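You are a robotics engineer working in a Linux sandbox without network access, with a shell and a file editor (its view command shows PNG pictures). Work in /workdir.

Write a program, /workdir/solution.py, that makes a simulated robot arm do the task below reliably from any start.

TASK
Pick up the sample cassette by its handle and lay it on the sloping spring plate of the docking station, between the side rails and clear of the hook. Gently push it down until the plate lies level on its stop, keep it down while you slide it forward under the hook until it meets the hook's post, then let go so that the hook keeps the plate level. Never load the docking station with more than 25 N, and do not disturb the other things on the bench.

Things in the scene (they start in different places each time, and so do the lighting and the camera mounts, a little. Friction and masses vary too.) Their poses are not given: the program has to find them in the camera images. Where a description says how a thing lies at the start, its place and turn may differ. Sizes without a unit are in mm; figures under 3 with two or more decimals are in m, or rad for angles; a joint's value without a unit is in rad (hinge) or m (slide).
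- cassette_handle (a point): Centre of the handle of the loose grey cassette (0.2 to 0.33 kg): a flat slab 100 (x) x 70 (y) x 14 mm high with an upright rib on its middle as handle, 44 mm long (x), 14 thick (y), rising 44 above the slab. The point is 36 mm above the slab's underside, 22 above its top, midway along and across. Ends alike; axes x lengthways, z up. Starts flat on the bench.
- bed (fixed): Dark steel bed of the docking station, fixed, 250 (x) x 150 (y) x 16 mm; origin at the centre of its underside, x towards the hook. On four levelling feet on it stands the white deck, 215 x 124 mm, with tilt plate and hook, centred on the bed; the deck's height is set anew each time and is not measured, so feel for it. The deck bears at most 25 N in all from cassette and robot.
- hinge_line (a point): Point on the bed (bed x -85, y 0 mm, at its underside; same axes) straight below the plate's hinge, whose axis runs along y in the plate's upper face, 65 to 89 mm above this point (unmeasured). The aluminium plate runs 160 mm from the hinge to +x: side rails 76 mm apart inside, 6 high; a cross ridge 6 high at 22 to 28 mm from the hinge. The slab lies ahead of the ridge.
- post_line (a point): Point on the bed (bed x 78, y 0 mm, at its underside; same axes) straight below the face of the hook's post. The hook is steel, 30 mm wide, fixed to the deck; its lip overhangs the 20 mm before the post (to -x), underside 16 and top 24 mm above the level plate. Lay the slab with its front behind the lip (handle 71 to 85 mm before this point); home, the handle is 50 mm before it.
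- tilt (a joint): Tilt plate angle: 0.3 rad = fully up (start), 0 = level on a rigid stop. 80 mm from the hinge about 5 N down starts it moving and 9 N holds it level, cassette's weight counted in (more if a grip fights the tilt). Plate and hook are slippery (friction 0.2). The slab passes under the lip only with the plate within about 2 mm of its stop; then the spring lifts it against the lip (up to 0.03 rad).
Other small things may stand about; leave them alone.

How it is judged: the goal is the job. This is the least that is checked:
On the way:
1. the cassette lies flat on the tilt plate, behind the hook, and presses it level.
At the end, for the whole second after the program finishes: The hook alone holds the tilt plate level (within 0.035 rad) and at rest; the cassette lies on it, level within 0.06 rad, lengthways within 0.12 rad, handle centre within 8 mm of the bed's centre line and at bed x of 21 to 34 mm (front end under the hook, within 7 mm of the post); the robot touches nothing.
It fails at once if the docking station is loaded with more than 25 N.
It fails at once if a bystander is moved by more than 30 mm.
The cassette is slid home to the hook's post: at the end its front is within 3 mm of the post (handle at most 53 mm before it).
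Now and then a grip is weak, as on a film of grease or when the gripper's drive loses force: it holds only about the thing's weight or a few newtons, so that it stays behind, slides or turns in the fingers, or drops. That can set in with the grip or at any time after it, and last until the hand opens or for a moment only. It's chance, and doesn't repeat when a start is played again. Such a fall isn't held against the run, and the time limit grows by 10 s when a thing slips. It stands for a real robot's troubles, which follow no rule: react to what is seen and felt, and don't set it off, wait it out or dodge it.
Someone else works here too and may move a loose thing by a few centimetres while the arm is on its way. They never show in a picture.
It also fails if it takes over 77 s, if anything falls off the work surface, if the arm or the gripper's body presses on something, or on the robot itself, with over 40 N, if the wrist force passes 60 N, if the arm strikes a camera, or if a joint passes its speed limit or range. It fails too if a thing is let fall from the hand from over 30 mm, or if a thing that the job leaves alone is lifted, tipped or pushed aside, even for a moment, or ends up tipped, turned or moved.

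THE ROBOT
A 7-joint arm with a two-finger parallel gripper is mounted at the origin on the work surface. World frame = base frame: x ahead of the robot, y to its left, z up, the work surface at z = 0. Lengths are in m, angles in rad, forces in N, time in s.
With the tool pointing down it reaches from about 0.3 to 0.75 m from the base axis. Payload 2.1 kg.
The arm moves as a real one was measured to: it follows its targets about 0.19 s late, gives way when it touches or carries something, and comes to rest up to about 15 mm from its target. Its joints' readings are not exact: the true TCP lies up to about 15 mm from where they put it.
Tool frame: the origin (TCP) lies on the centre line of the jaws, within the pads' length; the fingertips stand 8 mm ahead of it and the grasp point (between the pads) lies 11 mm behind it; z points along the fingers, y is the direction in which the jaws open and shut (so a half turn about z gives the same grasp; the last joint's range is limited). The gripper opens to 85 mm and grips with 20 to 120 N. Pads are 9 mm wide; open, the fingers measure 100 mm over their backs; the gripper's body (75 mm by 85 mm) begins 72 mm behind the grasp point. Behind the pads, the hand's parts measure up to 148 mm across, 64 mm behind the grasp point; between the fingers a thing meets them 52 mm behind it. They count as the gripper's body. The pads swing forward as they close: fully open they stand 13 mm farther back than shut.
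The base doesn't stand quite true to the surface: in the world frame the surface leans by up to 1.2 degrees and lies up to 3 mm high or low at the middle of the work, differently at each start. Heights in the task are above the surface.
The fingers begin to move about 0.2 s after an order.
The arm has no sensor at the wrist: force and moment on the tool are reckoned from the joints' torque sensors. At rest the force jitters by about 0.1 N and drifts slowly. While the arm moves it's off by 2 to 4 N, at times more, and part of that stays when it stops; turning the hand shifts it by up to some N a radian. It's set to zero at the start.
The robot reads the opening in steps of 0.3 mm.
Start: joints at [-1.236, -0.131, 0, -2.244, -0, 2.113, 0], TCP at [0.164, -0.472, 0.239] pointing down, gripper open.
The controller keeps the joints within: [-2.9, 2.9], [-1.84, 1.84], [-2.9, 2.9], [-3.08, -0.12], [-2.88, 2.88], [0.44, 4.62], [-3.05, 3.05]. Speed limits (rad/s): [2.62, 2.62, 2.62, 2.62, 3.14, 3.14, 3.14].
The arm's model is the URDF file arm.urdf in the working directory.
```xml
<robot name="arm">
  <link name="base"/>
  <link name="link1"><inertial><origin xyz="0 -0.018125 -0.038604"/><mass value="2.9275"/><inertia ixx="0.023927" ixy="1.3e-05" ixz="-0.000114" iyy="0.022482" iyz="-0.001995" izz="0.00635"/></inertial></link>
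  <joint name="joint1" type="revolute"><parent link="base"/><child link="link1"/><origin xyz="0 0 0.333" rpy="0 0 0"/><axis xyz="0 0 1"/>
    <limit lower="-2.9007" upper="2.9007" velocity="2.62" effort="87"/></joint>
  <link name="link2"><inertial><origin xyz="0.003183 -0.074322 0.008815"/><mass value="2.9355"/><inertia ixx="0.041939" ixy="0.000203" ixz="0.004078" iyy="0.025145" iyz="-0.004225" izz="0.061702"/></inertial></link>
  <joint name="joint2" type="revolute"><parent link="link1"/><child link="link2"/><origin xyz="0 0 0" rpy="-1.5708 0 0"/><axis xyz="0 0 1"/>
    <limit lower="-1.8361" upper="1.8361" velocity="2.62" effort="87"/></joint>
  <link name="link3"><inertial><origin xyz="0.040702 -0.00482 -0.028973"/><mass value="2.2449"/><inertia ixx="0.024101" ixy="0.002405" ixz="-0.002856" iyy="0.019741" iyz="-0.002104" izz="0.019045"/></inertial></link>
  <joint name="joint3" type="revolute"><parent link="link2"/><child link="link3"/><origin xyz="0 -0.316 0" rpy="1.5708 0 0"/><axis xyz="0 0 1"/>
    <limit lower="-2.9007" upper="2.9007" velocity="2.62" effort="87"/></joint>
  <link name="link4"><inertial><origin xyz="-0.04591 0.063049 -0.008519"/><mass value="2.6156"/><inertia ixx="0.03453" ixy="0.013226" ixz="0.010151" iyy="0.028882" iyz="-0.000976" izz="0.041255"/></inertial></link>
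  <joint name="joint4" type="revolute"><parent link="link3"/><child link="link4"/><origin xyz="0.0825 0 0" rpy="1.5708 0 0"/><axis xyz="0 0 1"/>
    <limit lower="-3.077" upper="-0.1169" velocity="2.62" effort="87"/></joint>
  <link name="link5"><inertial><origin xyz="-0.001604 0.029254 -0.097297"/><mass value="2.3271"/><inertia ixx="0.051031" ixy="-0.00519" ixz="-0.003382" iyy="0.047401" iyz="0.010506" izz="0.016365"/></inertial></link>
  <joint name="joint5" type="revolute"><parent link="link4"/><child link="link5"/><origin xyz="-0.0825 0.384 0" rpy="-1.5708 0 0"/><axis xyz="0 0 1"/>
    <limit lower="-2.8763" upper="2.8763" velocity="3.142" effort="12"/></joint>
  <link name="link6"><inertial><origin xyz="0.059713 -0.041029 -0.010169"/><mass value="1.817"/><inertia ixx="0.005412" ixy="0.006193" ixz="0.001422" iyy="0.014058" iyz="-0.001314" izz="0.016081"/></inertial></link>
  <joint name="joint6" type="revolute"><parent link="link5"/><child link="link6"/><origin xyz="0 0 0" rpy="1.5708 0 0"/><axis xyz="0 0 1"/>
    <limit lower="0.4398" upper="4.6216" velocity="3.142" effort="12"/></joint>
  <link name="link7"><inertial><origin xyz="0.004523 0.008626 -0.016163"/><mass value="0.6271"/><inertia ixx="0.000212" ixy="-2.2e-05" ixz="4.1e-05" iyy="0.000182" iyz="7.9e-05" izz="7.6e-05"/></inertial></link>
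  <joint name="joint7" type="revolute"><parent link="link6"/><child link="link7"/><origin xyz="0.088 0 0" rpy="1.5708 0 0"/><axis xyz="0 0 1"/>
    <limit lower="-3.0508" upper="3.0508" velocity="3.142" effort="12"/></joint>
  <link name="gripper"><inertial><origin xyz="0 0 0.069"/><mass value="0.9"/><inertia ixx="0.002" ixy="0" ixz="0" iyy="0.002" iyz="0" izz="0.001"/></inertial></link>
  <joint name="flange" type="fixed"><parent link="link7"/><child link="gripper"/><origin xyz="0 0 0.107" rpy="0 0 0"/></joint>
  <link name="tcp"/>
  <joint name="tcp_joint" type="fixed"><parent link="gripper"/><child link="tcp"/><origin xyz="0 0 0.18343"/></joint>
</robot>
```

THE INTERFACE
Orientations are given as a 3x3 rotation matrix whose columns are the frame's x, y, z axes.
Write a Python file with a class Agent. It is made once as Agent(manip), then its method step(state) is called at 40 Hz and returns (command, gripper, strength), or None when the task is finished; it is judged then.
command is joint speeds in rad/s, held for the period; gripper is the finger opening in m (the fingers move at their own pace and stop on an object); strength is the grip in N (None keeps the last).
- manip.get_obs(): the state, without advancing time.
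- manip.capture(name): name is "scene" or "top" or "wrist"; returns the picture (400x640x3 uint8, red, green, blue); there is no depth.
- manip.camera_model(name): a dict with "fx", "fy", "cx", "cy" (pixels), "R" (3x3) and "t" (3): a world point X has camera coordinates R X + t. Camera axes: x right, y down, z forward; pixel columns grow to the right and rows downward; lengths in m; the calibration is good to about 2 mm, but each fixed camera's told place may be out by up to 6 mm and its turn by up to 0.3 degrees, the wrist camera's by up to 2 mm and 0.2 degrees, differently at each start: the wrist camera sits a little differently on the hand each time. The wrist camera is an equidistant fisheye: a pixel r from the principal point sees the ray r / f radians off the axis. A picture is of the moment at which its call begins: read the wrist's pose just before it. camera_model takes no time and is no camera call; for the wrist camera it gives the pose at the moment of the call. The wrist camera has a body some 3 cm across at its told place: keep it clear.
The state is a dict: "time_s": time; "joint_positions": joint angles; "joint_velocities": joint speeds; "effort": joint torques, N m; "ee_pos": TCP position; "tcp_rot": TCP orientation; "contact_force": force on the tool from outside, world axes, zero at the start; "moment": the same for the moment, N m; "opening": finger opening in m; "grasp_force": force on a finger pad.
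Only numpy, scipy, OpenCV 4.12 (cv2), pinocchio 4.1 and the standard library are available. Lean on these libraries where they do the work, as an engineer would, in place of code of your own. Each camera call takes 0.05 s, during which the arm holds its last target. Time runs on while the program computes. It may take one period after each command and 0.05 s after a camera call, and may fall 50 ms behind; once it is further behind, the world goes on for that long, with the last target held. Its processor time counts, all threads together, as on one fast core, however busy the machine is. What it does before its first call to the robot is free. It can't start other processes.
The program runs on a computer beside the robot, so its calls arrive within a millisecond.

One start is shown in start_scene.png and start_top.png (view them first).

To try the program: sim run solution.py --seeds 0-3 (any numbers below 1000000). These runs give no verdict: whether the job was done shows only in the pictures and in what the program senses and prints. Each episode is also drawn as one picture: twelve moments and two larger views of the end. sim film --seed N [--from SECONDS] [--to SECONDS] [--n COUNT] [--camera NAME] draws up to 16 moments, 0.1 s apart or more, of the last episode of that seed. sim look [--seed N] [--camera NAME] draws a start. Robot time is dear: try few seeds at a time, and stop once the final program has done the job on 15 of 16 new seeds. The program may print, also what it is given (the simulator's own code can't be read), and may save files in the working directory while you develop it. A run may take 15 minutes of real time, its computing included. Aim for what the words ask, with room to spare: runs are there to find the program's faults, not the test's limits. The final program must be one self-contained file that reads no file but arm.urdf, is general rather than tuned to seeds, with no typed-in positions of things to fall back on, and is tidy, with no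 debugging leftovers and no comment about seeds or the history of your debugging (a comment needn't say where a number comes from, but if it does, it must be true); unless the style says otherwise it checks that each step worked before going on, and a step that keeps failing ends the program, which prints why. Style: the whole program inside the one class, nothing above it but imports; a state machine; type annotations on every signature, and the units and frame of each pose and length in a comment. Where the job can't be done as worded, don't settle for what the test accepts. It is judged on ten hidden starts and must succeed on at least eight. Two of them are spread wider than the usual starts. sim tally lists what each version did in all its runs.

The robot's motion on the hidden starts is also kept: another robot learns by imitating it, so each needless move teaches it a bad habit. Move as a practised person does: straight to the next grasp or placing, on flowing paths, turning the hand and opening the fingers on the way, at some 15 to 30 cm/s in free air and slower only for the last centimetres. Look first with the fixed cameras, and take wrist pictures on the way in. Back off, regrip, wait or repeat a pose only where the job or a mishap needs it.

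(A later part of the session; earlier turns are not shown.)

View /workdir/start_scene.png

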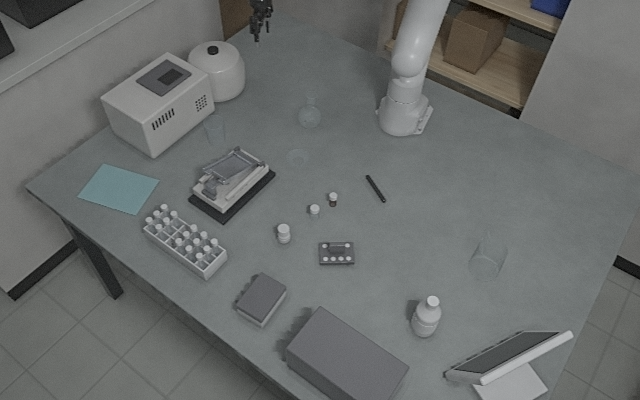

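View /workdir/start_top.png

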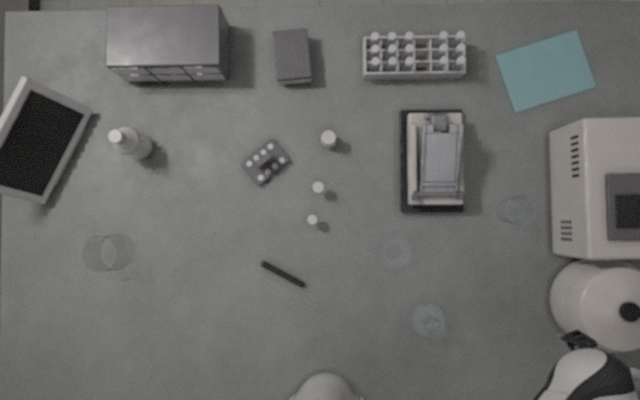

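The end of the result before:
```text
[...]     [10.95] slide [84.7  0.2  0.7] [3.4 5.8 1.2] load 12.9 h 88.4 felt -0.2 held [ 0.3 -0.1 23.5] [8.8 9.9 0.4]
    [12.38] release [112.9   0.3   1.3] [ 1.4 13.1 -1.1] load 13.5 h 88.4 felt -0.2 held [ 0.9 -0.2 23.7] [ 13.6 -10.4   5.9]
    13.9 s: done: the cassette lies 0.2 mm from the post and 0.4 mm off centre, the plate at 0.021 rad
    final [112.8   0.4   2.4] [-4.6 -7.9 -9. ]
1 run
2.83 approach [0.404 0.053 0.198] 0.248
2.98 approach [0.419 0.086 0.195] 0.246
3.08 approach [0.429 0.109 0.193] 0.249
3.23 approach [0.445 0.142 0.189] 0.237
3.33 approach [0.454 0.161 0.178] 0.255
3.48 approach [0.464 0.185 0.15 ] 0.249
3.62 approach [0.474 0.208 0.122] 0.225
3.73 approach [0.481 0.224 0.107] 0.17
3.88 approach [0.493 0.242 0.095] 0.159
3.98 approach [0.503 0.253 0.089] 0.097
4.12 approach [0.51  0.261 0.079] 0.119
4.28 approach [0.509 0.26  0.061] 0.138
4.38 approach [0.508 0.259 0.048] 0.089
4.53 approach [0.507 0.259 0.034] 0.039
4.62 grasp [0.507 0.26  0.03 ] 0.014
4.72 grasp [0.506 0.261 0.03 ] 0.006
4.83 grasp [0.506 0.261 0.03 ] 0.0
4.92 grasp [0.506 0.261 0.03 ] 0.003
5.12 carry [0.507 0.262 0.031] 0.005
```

```bash
cd /workdir && md5sum solution.py && for s in 161 27; do sim run solution.py --seeds $s 2>&1 | tee -a data/final.txt | sed 's/(forces smoothed.*limit)//'; done
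```

```text
8abd9423fc0c8ab8fe381e68daef63a4  solution.py
seed 161: ran (13.05 s, 0.07 s of it while the program computed)
  peaks : {'wrist_N': 12.38, 'joint_speed': 0.41}; upsets: ['cassette was moved 34 mm at 2.0 s']
  printed:
    11.8 s: done: the cassette lies -0.4 mm from the post and -0.4 mm off centre, the plate at 0.016 rad
seed 161 drawn, picture: /workdir/pics/film_33_161.png
1 run
seed 27: ran (13.7 s, 0.07 s of it while the program computed)
  peaks : {'wrist_N': 13.68, 'joint_speed': 0.51}; upsets: ['cassette was moved 32 mm at 2.1 s']
  printed:
    12.4 s: done: the cassette lies -0.5 mm from the post and 1.0 mm off centre, the plate at 0.008 rad
seed 27 drawn, picture: /workdir/pics/film_34_27.png
1 run
```

View /workdir/pics/film_33_161.png

```bash
cd /workdir && sim run solution.py --seeds 2000-2003 2>&1 | tee -a data/final.txt | sed 's/(forces smoothed.*limit)//'
```

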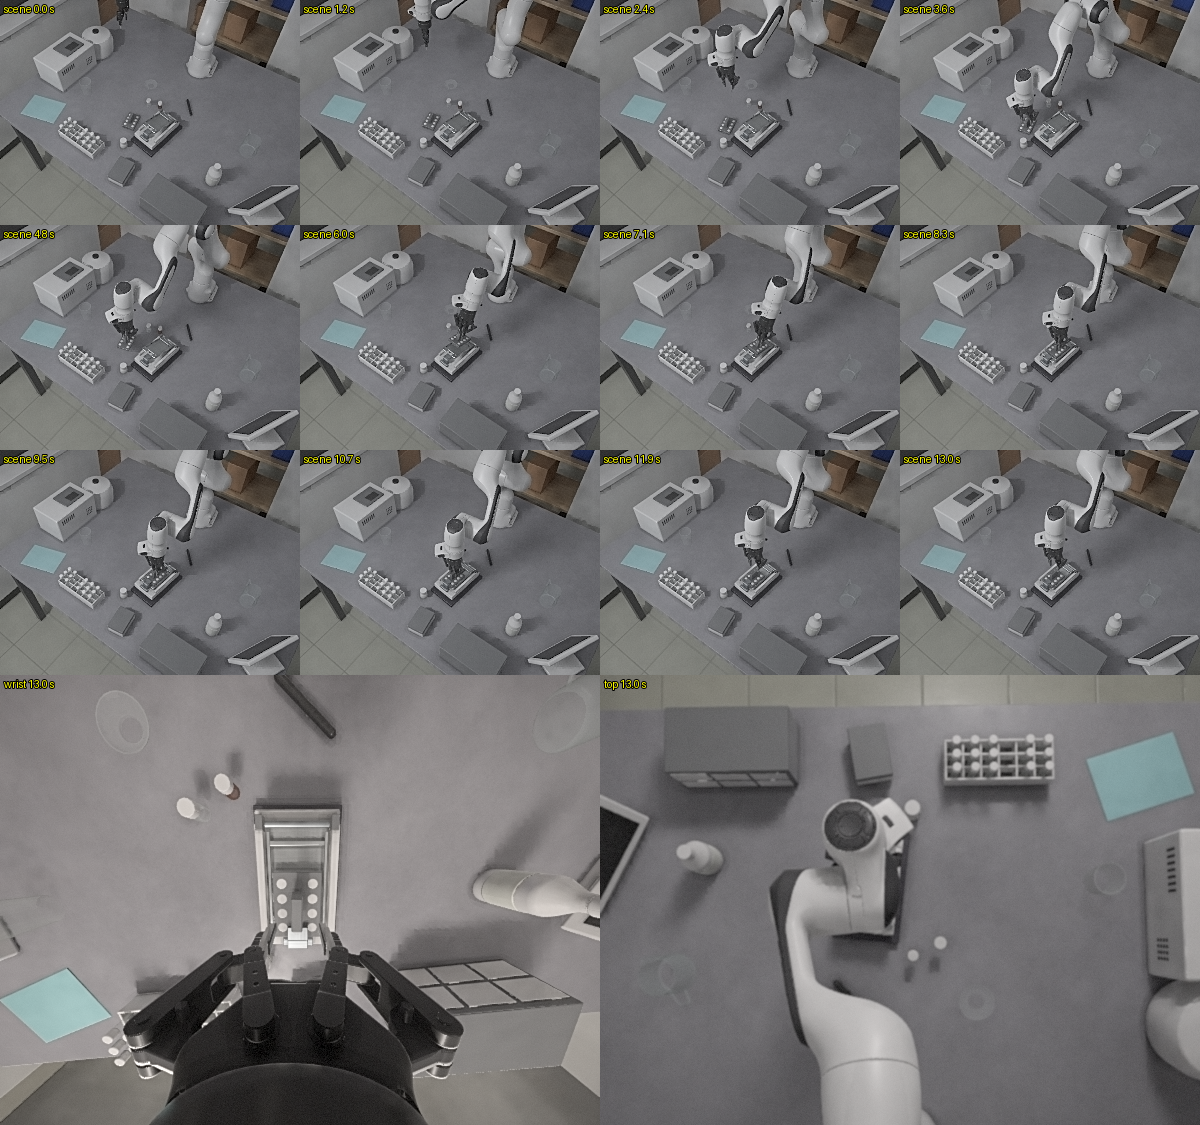

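```text
seed 2000: ran (13.61 s, 0.08 s of it while the program computed)
  peaks : {'wrist_N': 12.35, 'joint_speed': 0.35}; upsets: ['cassette was moved 18 mm at 1.7 s']
  printed:
    12.3 s: done: the cassette lies 0.1 mm from the post and -0.2 mm off centre, the plate at 0.026 rad
seed 2001: ran (13.75 s, 0.07 s of it while the program computed)
  peaks : {'wrist_N': 13.27, 'joint_speed': 0.48}
  printed:
    12.4 s: done: the cassette lies -0.4 mm from the post and -1.8 mm off centre, the plate at 0.016 rad
seed 2002: ran (13.33 s, 0.08 s of it while the program computed)
  peaks : {'wrist_N': 13.17, 'joint_speed': 0.36}
  printed:
    12.0 s: done: the cassette lies -0.1 mm from the post and -0.3 mm off centre, the plate at 0.008 rad
seed 2003: ran (13.85 s, 0.07 s of it while the program computed)
  peaks : {'wrist_N': 11.96, 'joint_speed': 0.21}
  printed:
    12.6 s: done: the cassette lies -0.1 mm from the post and 0.5 mm off centre, the plate at 0.012 rad
seed 2000 drawn, picture: /workdir/pics/film_38_2000.png
seed 2001 drawn, picture: /workdir/pics/film_38_2001.png
seed 2002 drawn, picture: /workdir/pics/film_38_2002.png
seed 2003 drawn, picture: /workdir/pics/film_38_2003.png
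4 run
```

```bash
cd /workdir && sim run solution.py --seeds 2004-2009 2>&1 | tee -a data/final.txt | sed 's/(forces smoothed.*limit)//'
```

```text
seed 2004: ran (13.43 s, 0.08 s of it while the program computed)
  peaks : {'wrist_N': 12.66, 'joint_speed': 0.26}; upsets: ['cassette was moved 35 mm at 1.7 s']
  printed:
    12.1 s: done: the cassette lies 0.2 mm from the post and -0.1 mm off centre, the plate at 0.020 rad
seed 2005: ran (15.08 s, 0.08 s of it while the program computed)
  peaks : {'wrist_N': 12.01, 'joint_speed': 0.3}; upsets: ['cassette was moved 27 mm at 3.5 s']
  printed:
    13.8 s: done: the cassette lies 0.2 mm from the post and -0.3 mm off centre, the plate at 0.015 rad
seed 2006: ran (15.94 s, 0.09 s of it while the program computed)
  peaks : {'wrist_N': 12.88, 'joint_speed': 0.26}; upsets: ['cassette was moved 24 mm at 3.2 s']
  printed:
    14.6 s: done: the cassette lies 0.2 mm from the post and 0.4 mm off centre, the plate at 0.010 rad
seed 2007: ran (14.23 s, 0.08 s of it while the program computed)
  peaks : {'wrist_N': 12.91, 'joint_speed': 0.32}; upsets: ['cassette was moved 34 mm at 1.9 s']
  printed:
    12.9 s: done: the cassette lies 0.2 mm from the post and 1.9 mm off centre, the plate at 0.008 rad
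seed 2008: ran (13.96 s, 0.08 s of it while the program computed)
  peaks : {'wrist_N': 14.06, 'joint_speed': 0.41}
  printed:
    12.7 s: done: the cassette lies 0.2 mm from the post and -0.5 mm off centre, the plate at 0.017 rad
seed 2009: ran (13.9 s, 0.07 s of it while the program computed)
  peaks : {'wrist_N': 13.08, 'joint_speed': 0.51}; upsets: ['cassette was moved 31 mm at 2.2 s']
  printed:
    12.6 s: done: the cassette lies -0.1 mm from the post and -0.2 mm off centre, the plate at 0.014 rad
seed 2004 drawn, picture: /workdir/pics/film_44_2004.png
seed 2005 drawn, picture: /workdir/pics/film_44_2005.png
seed 2006 drawn, picture: /workdir/pics/film_44_2006.png
seed 2007 drawn, picture: /workdir/pics/film_44_2007.png
seed 2008 drawn, picture: /workdir/pics/film_44_2008.png
seed 2009 drawn, picture: /workdir/pics/film_44_2009.png
6 run
```

```bash
cd /workdir && sim run solution.py --seeds 2010-2015 2>&1 | tee -a data/final.txt | sed 's/(forces smoothed.*limit)//'
```

```text
seed 2010: ran (14.91 s, 0.08 s of it while the program computed)
  peaks : {'wrist_N': 12.78, 'joint_speed': 0.33}
  printed:
    13.6 s: done: the cassette lies 0.2 mm from the post and 0.3 mm off centre, the plate at 0.012 rad
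seed 2011: ran (13.97 s, 0.07 s of it while the program computed)
  peaks : {'wrist_N': 13.6, 'joint_speed': 0.4}; upsets: ['cassette was moved 30 mm at 2.5 s']
  printed:
    12.7 s: done: the cassette lies 0.4 mm from the post and -0.1 mm off centre, the plate at 0.016 rad
seed 2012: ran (15.13 s, 0.08 s of it while the program computed)
  peaks : {'wrist_N': 14.23, 'joint_speed': 0.27}
  printed:
    13.8 s: done: the cassette lies 0.0 mm from the post and 0.4 mm off centre, the plate at 0.013 rad
seed 2013: ran (12.93 s, 0.08 s of it while the program computed)
  peaks : {'wrist_N': 11.88, 'joint_speed': 0.24}; upsets: ['cassette was moved 24 mm at 1.4 s']
  printed:
    11.6 s: done: the cassette lies -0.0 mm from the post and -1.1 mm off centre, the plate at 0.018 rad
seed 2014: ran (14.66 s, 0.08 s of it while the program computed)
  peaks : {'wrist_N': 13.17, 'joint_speed': 0.46}; upsets: ['cassette was moved 28 mm at 2.8 s']
  printed:
    13.4 s: done: the cassette lies -0.1 mm from the post and 0.5 mm off centre, the plate at 0.013 rad
seed 2015: ran (13.6 s, 0.07 s of it while the program computed)
  peaks : {'wrist_N': 13.07, 'joint_speed': 0.26}; upsets: ['cassette was moved 31 mm at 2.0 s']
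  printed:
    12.3 s: done: the cassette lies 0.1 mm from the post and 0.0 mm off centre, the plate at 0.027 rad
seed 2010 drawn, picture: /workdir/pics/film_50_2010.png
seed 2011 drawn, picture: /workdir/pics/film_50_2011.png
seed 2012 drawn, picture: /workdir/pics/film_50_2012.png
seed 2013 drawn, picture: /workdir/pics/film_50_2013.png
seed 2014 drawn, picture: /workdir/pics/film_50_2014.png
seed 2015 drawn, picture: /workdir/pics/film_50_2015.png
6 run
```

```bash
cd /workdir && python3 - <<'E'
import cv2,glob,numpy as np
W=[];S=[]
for s in range(2000,2016):
    im=cv2.imread(glob.glob(f'pics/film_*_{s}.png')[0])
    w=cv2.resize(im[790:980,215:385],None,fx=2.2,fy=2.2,interpolation=cv2.INTER_CUBIC);cv2.putText(w,str(s),(5,20),0,.7,(0,255,255),2);W.append(w)
    a,b=im[0:225,0:300],im[450:675,900:1200]
    p=cv2.resize(np.hstack([a[60:210,30:270],b[60:210,30:270]]),None,fx=1.05,fy=1.05,interpolation=cv2.INTER_CUBIC);cv2.putText(p,str(s),(5,15),0,.5,(0,255,255),1);S.append(p)
cv2.imwrite('/tmp/w.png',np.vstack([np.hstack(W[i:i+4]) for i in range(0,16,4)]))
cv2.imwrite('/tmp/s.png',cv2.resize(np.vstack([np.hstack(S[i:i+2]) for i in range(0,16,2)]),None,fx=1.5,fy=1.5,interpolation=cv2.INTER_CUBIC))
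E
md5sum solution.py; sim tally
```

View /tmp/w.png

View /tmp/s.png

```text
8abd9423fc0c8ab8fe381e68daef63a4  solution.py
versions 1-3: 4 runs
version 4, dev.py: 2 runs, on seeds 1-2; peak wrist force 21 N, highest fall 0 mm, largest shift of a thing to be left alone 0 mm
version 5, dev.py: 4 runs, on seeds 2-4,32; peak wrist force 16 N, highest fall 0 mm, largest shift of a thing to be left alone 0 mm
version 6, dev.py: 11 runs, on seeds 3-10,70,1001; peak wrist force 16 N, highest fall 0 mm, largest shift of a thing to be left alone 0 mm
version 7, inj_stay.py: 1 runs, on seeds 11; peak wrist force 16 N, highest fall 0 mm, largest shift of a thing to be left alone 0 mm
version 8, inj_mid.py: 1 runs, on seeds 12; peak wrist force 15 N, highest fall 111 mm, largest shift of a thing to be left alone 130 mm
version 9, inj_part.py: 1 runs, on seeds 13; peak wrist force 15 N, highest fall 56 mm, largest shift of a thing to be left alone 0 mm
version 10, inj_dock.py: 1 runs, on seeds 14; peak wrist force 15 N, highest fall 14 mm, largest shift of a thing to be left alone 0 mm
version 11, inj_slack.py: 1 runs, on seeds 15; peak wrist force 15 N, highest fall 0 mm, largest shift of a thing to be left alone 0 mm
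version 12, inj_nof.py: 1 runs, on seeds 70; peak wrist force 24 N, highest fall 0 mm, largest shift of a thing to be left alone 0 mm
version 13, inj_short.py: 1 runs, on seeds 174; peak wrist force 14 N, highest fall 0 mm, largest shift of a thing to be left alone 0 mm
version 14, solution.py: 4 runs, on seeds 1000-1003; peak wrist force 14 N, highest fall 0 mm, largest shift of a thing to be left alone 0 mm
version 15, solution.py as it stands: 18 runs, on seeds 27,161,2000-2015; peak wrist force 14 N, highest fall 0 mm, largest shift of a thing to be left alone 0 mm
```

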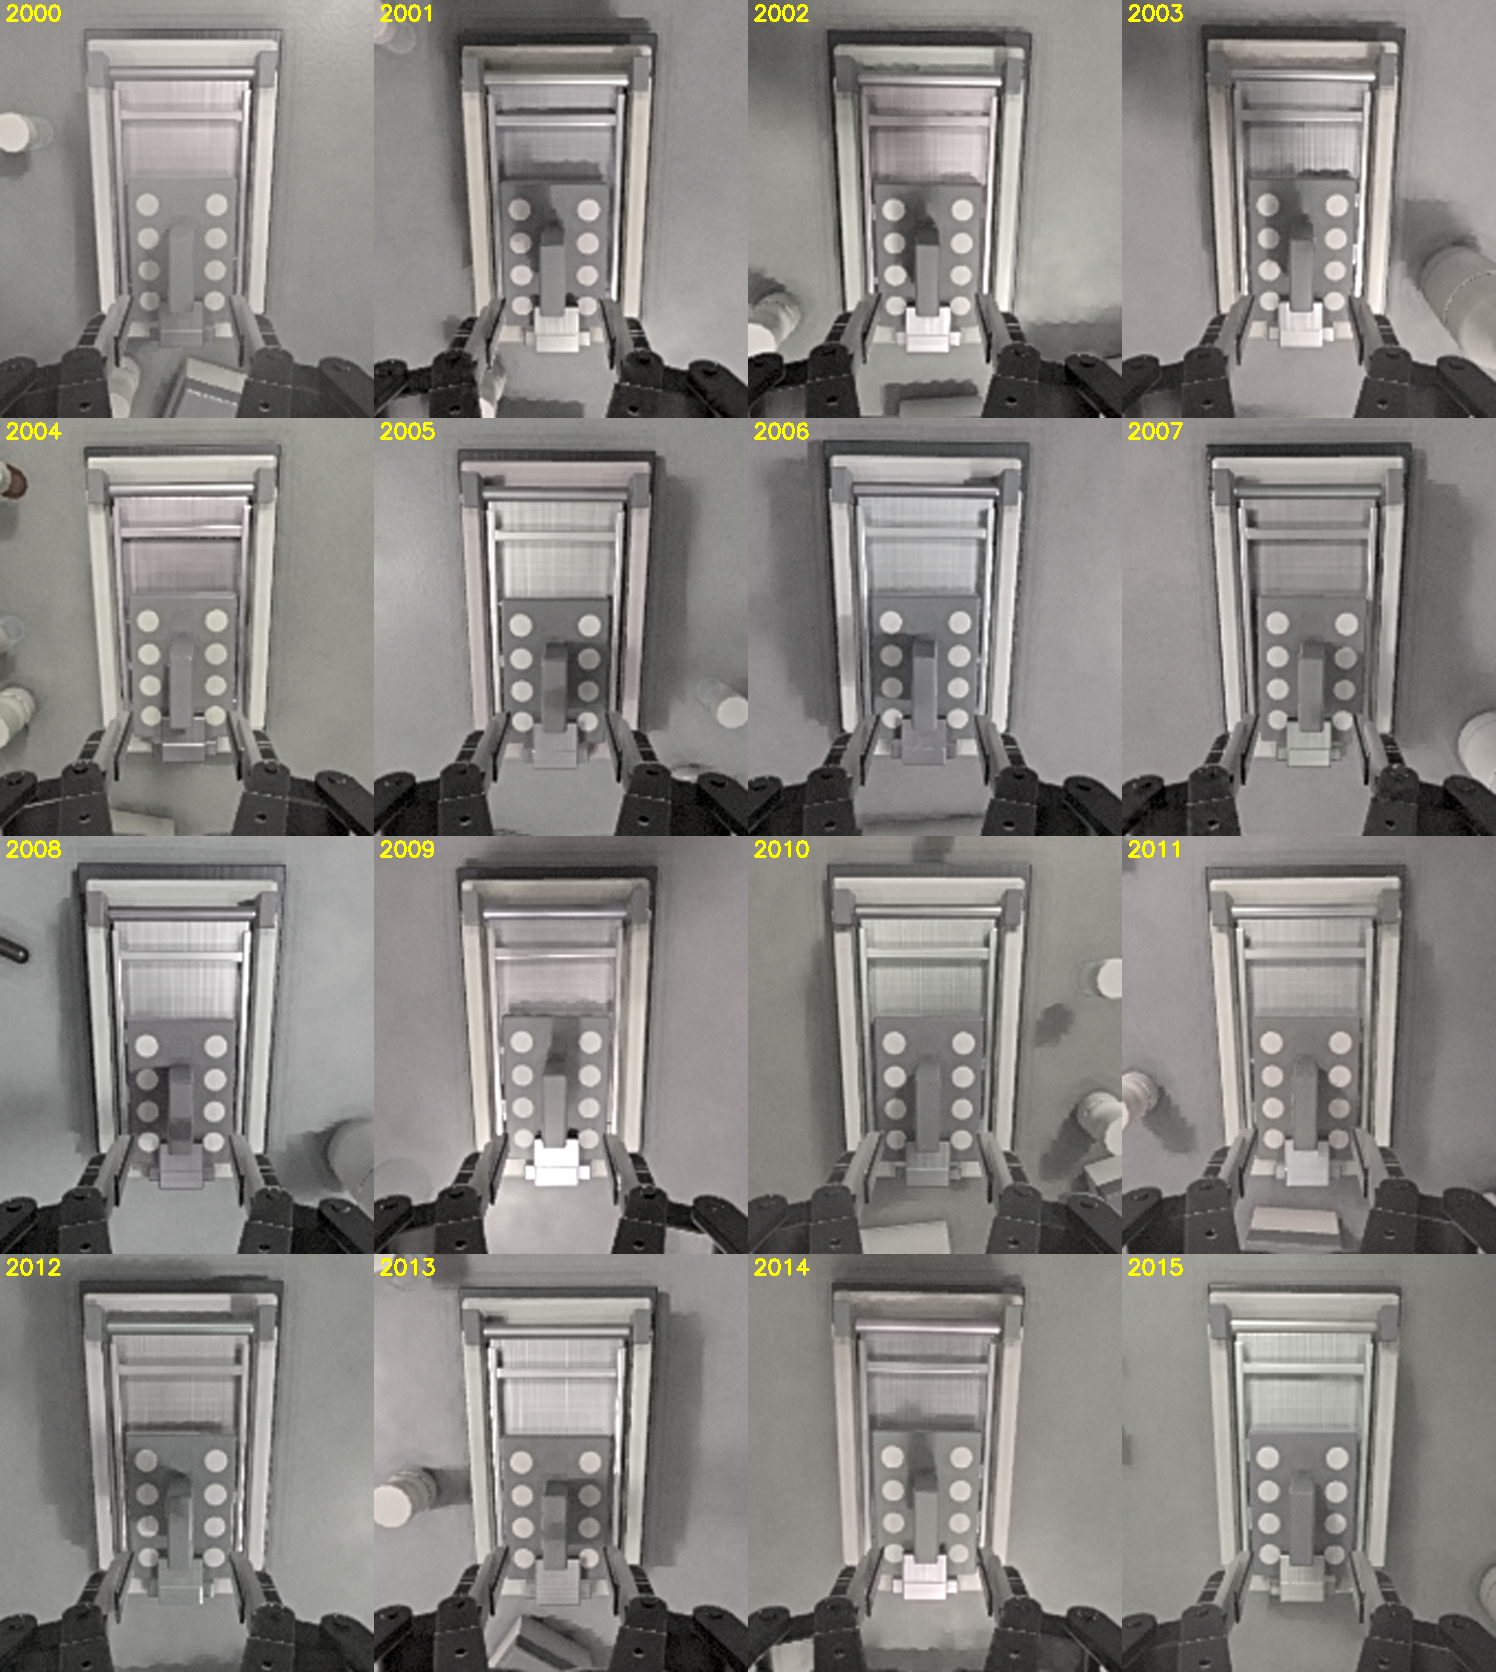

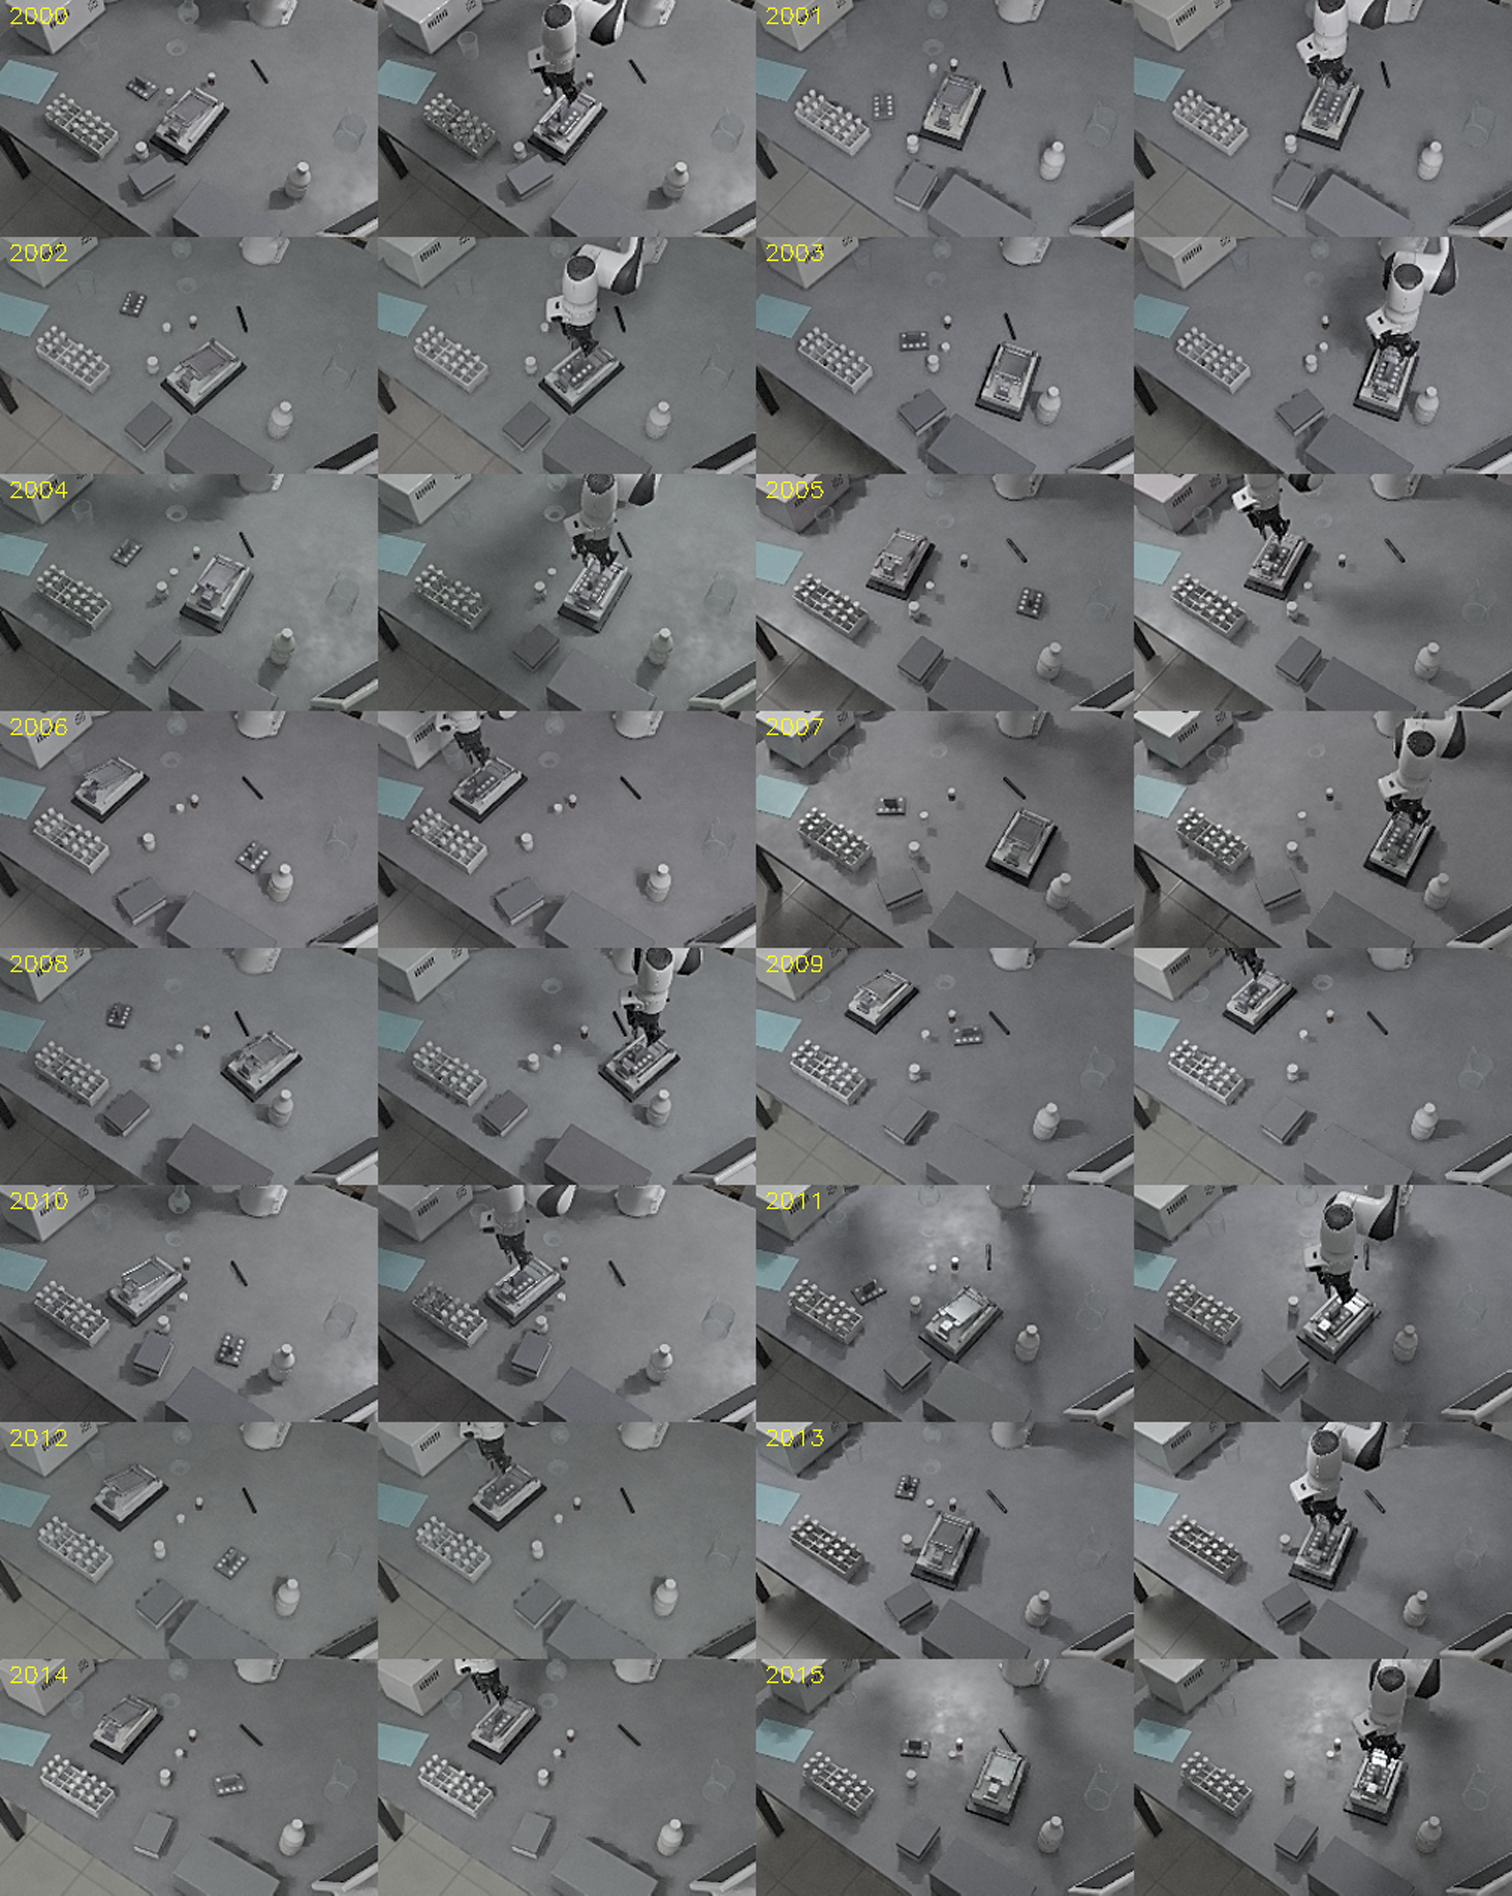

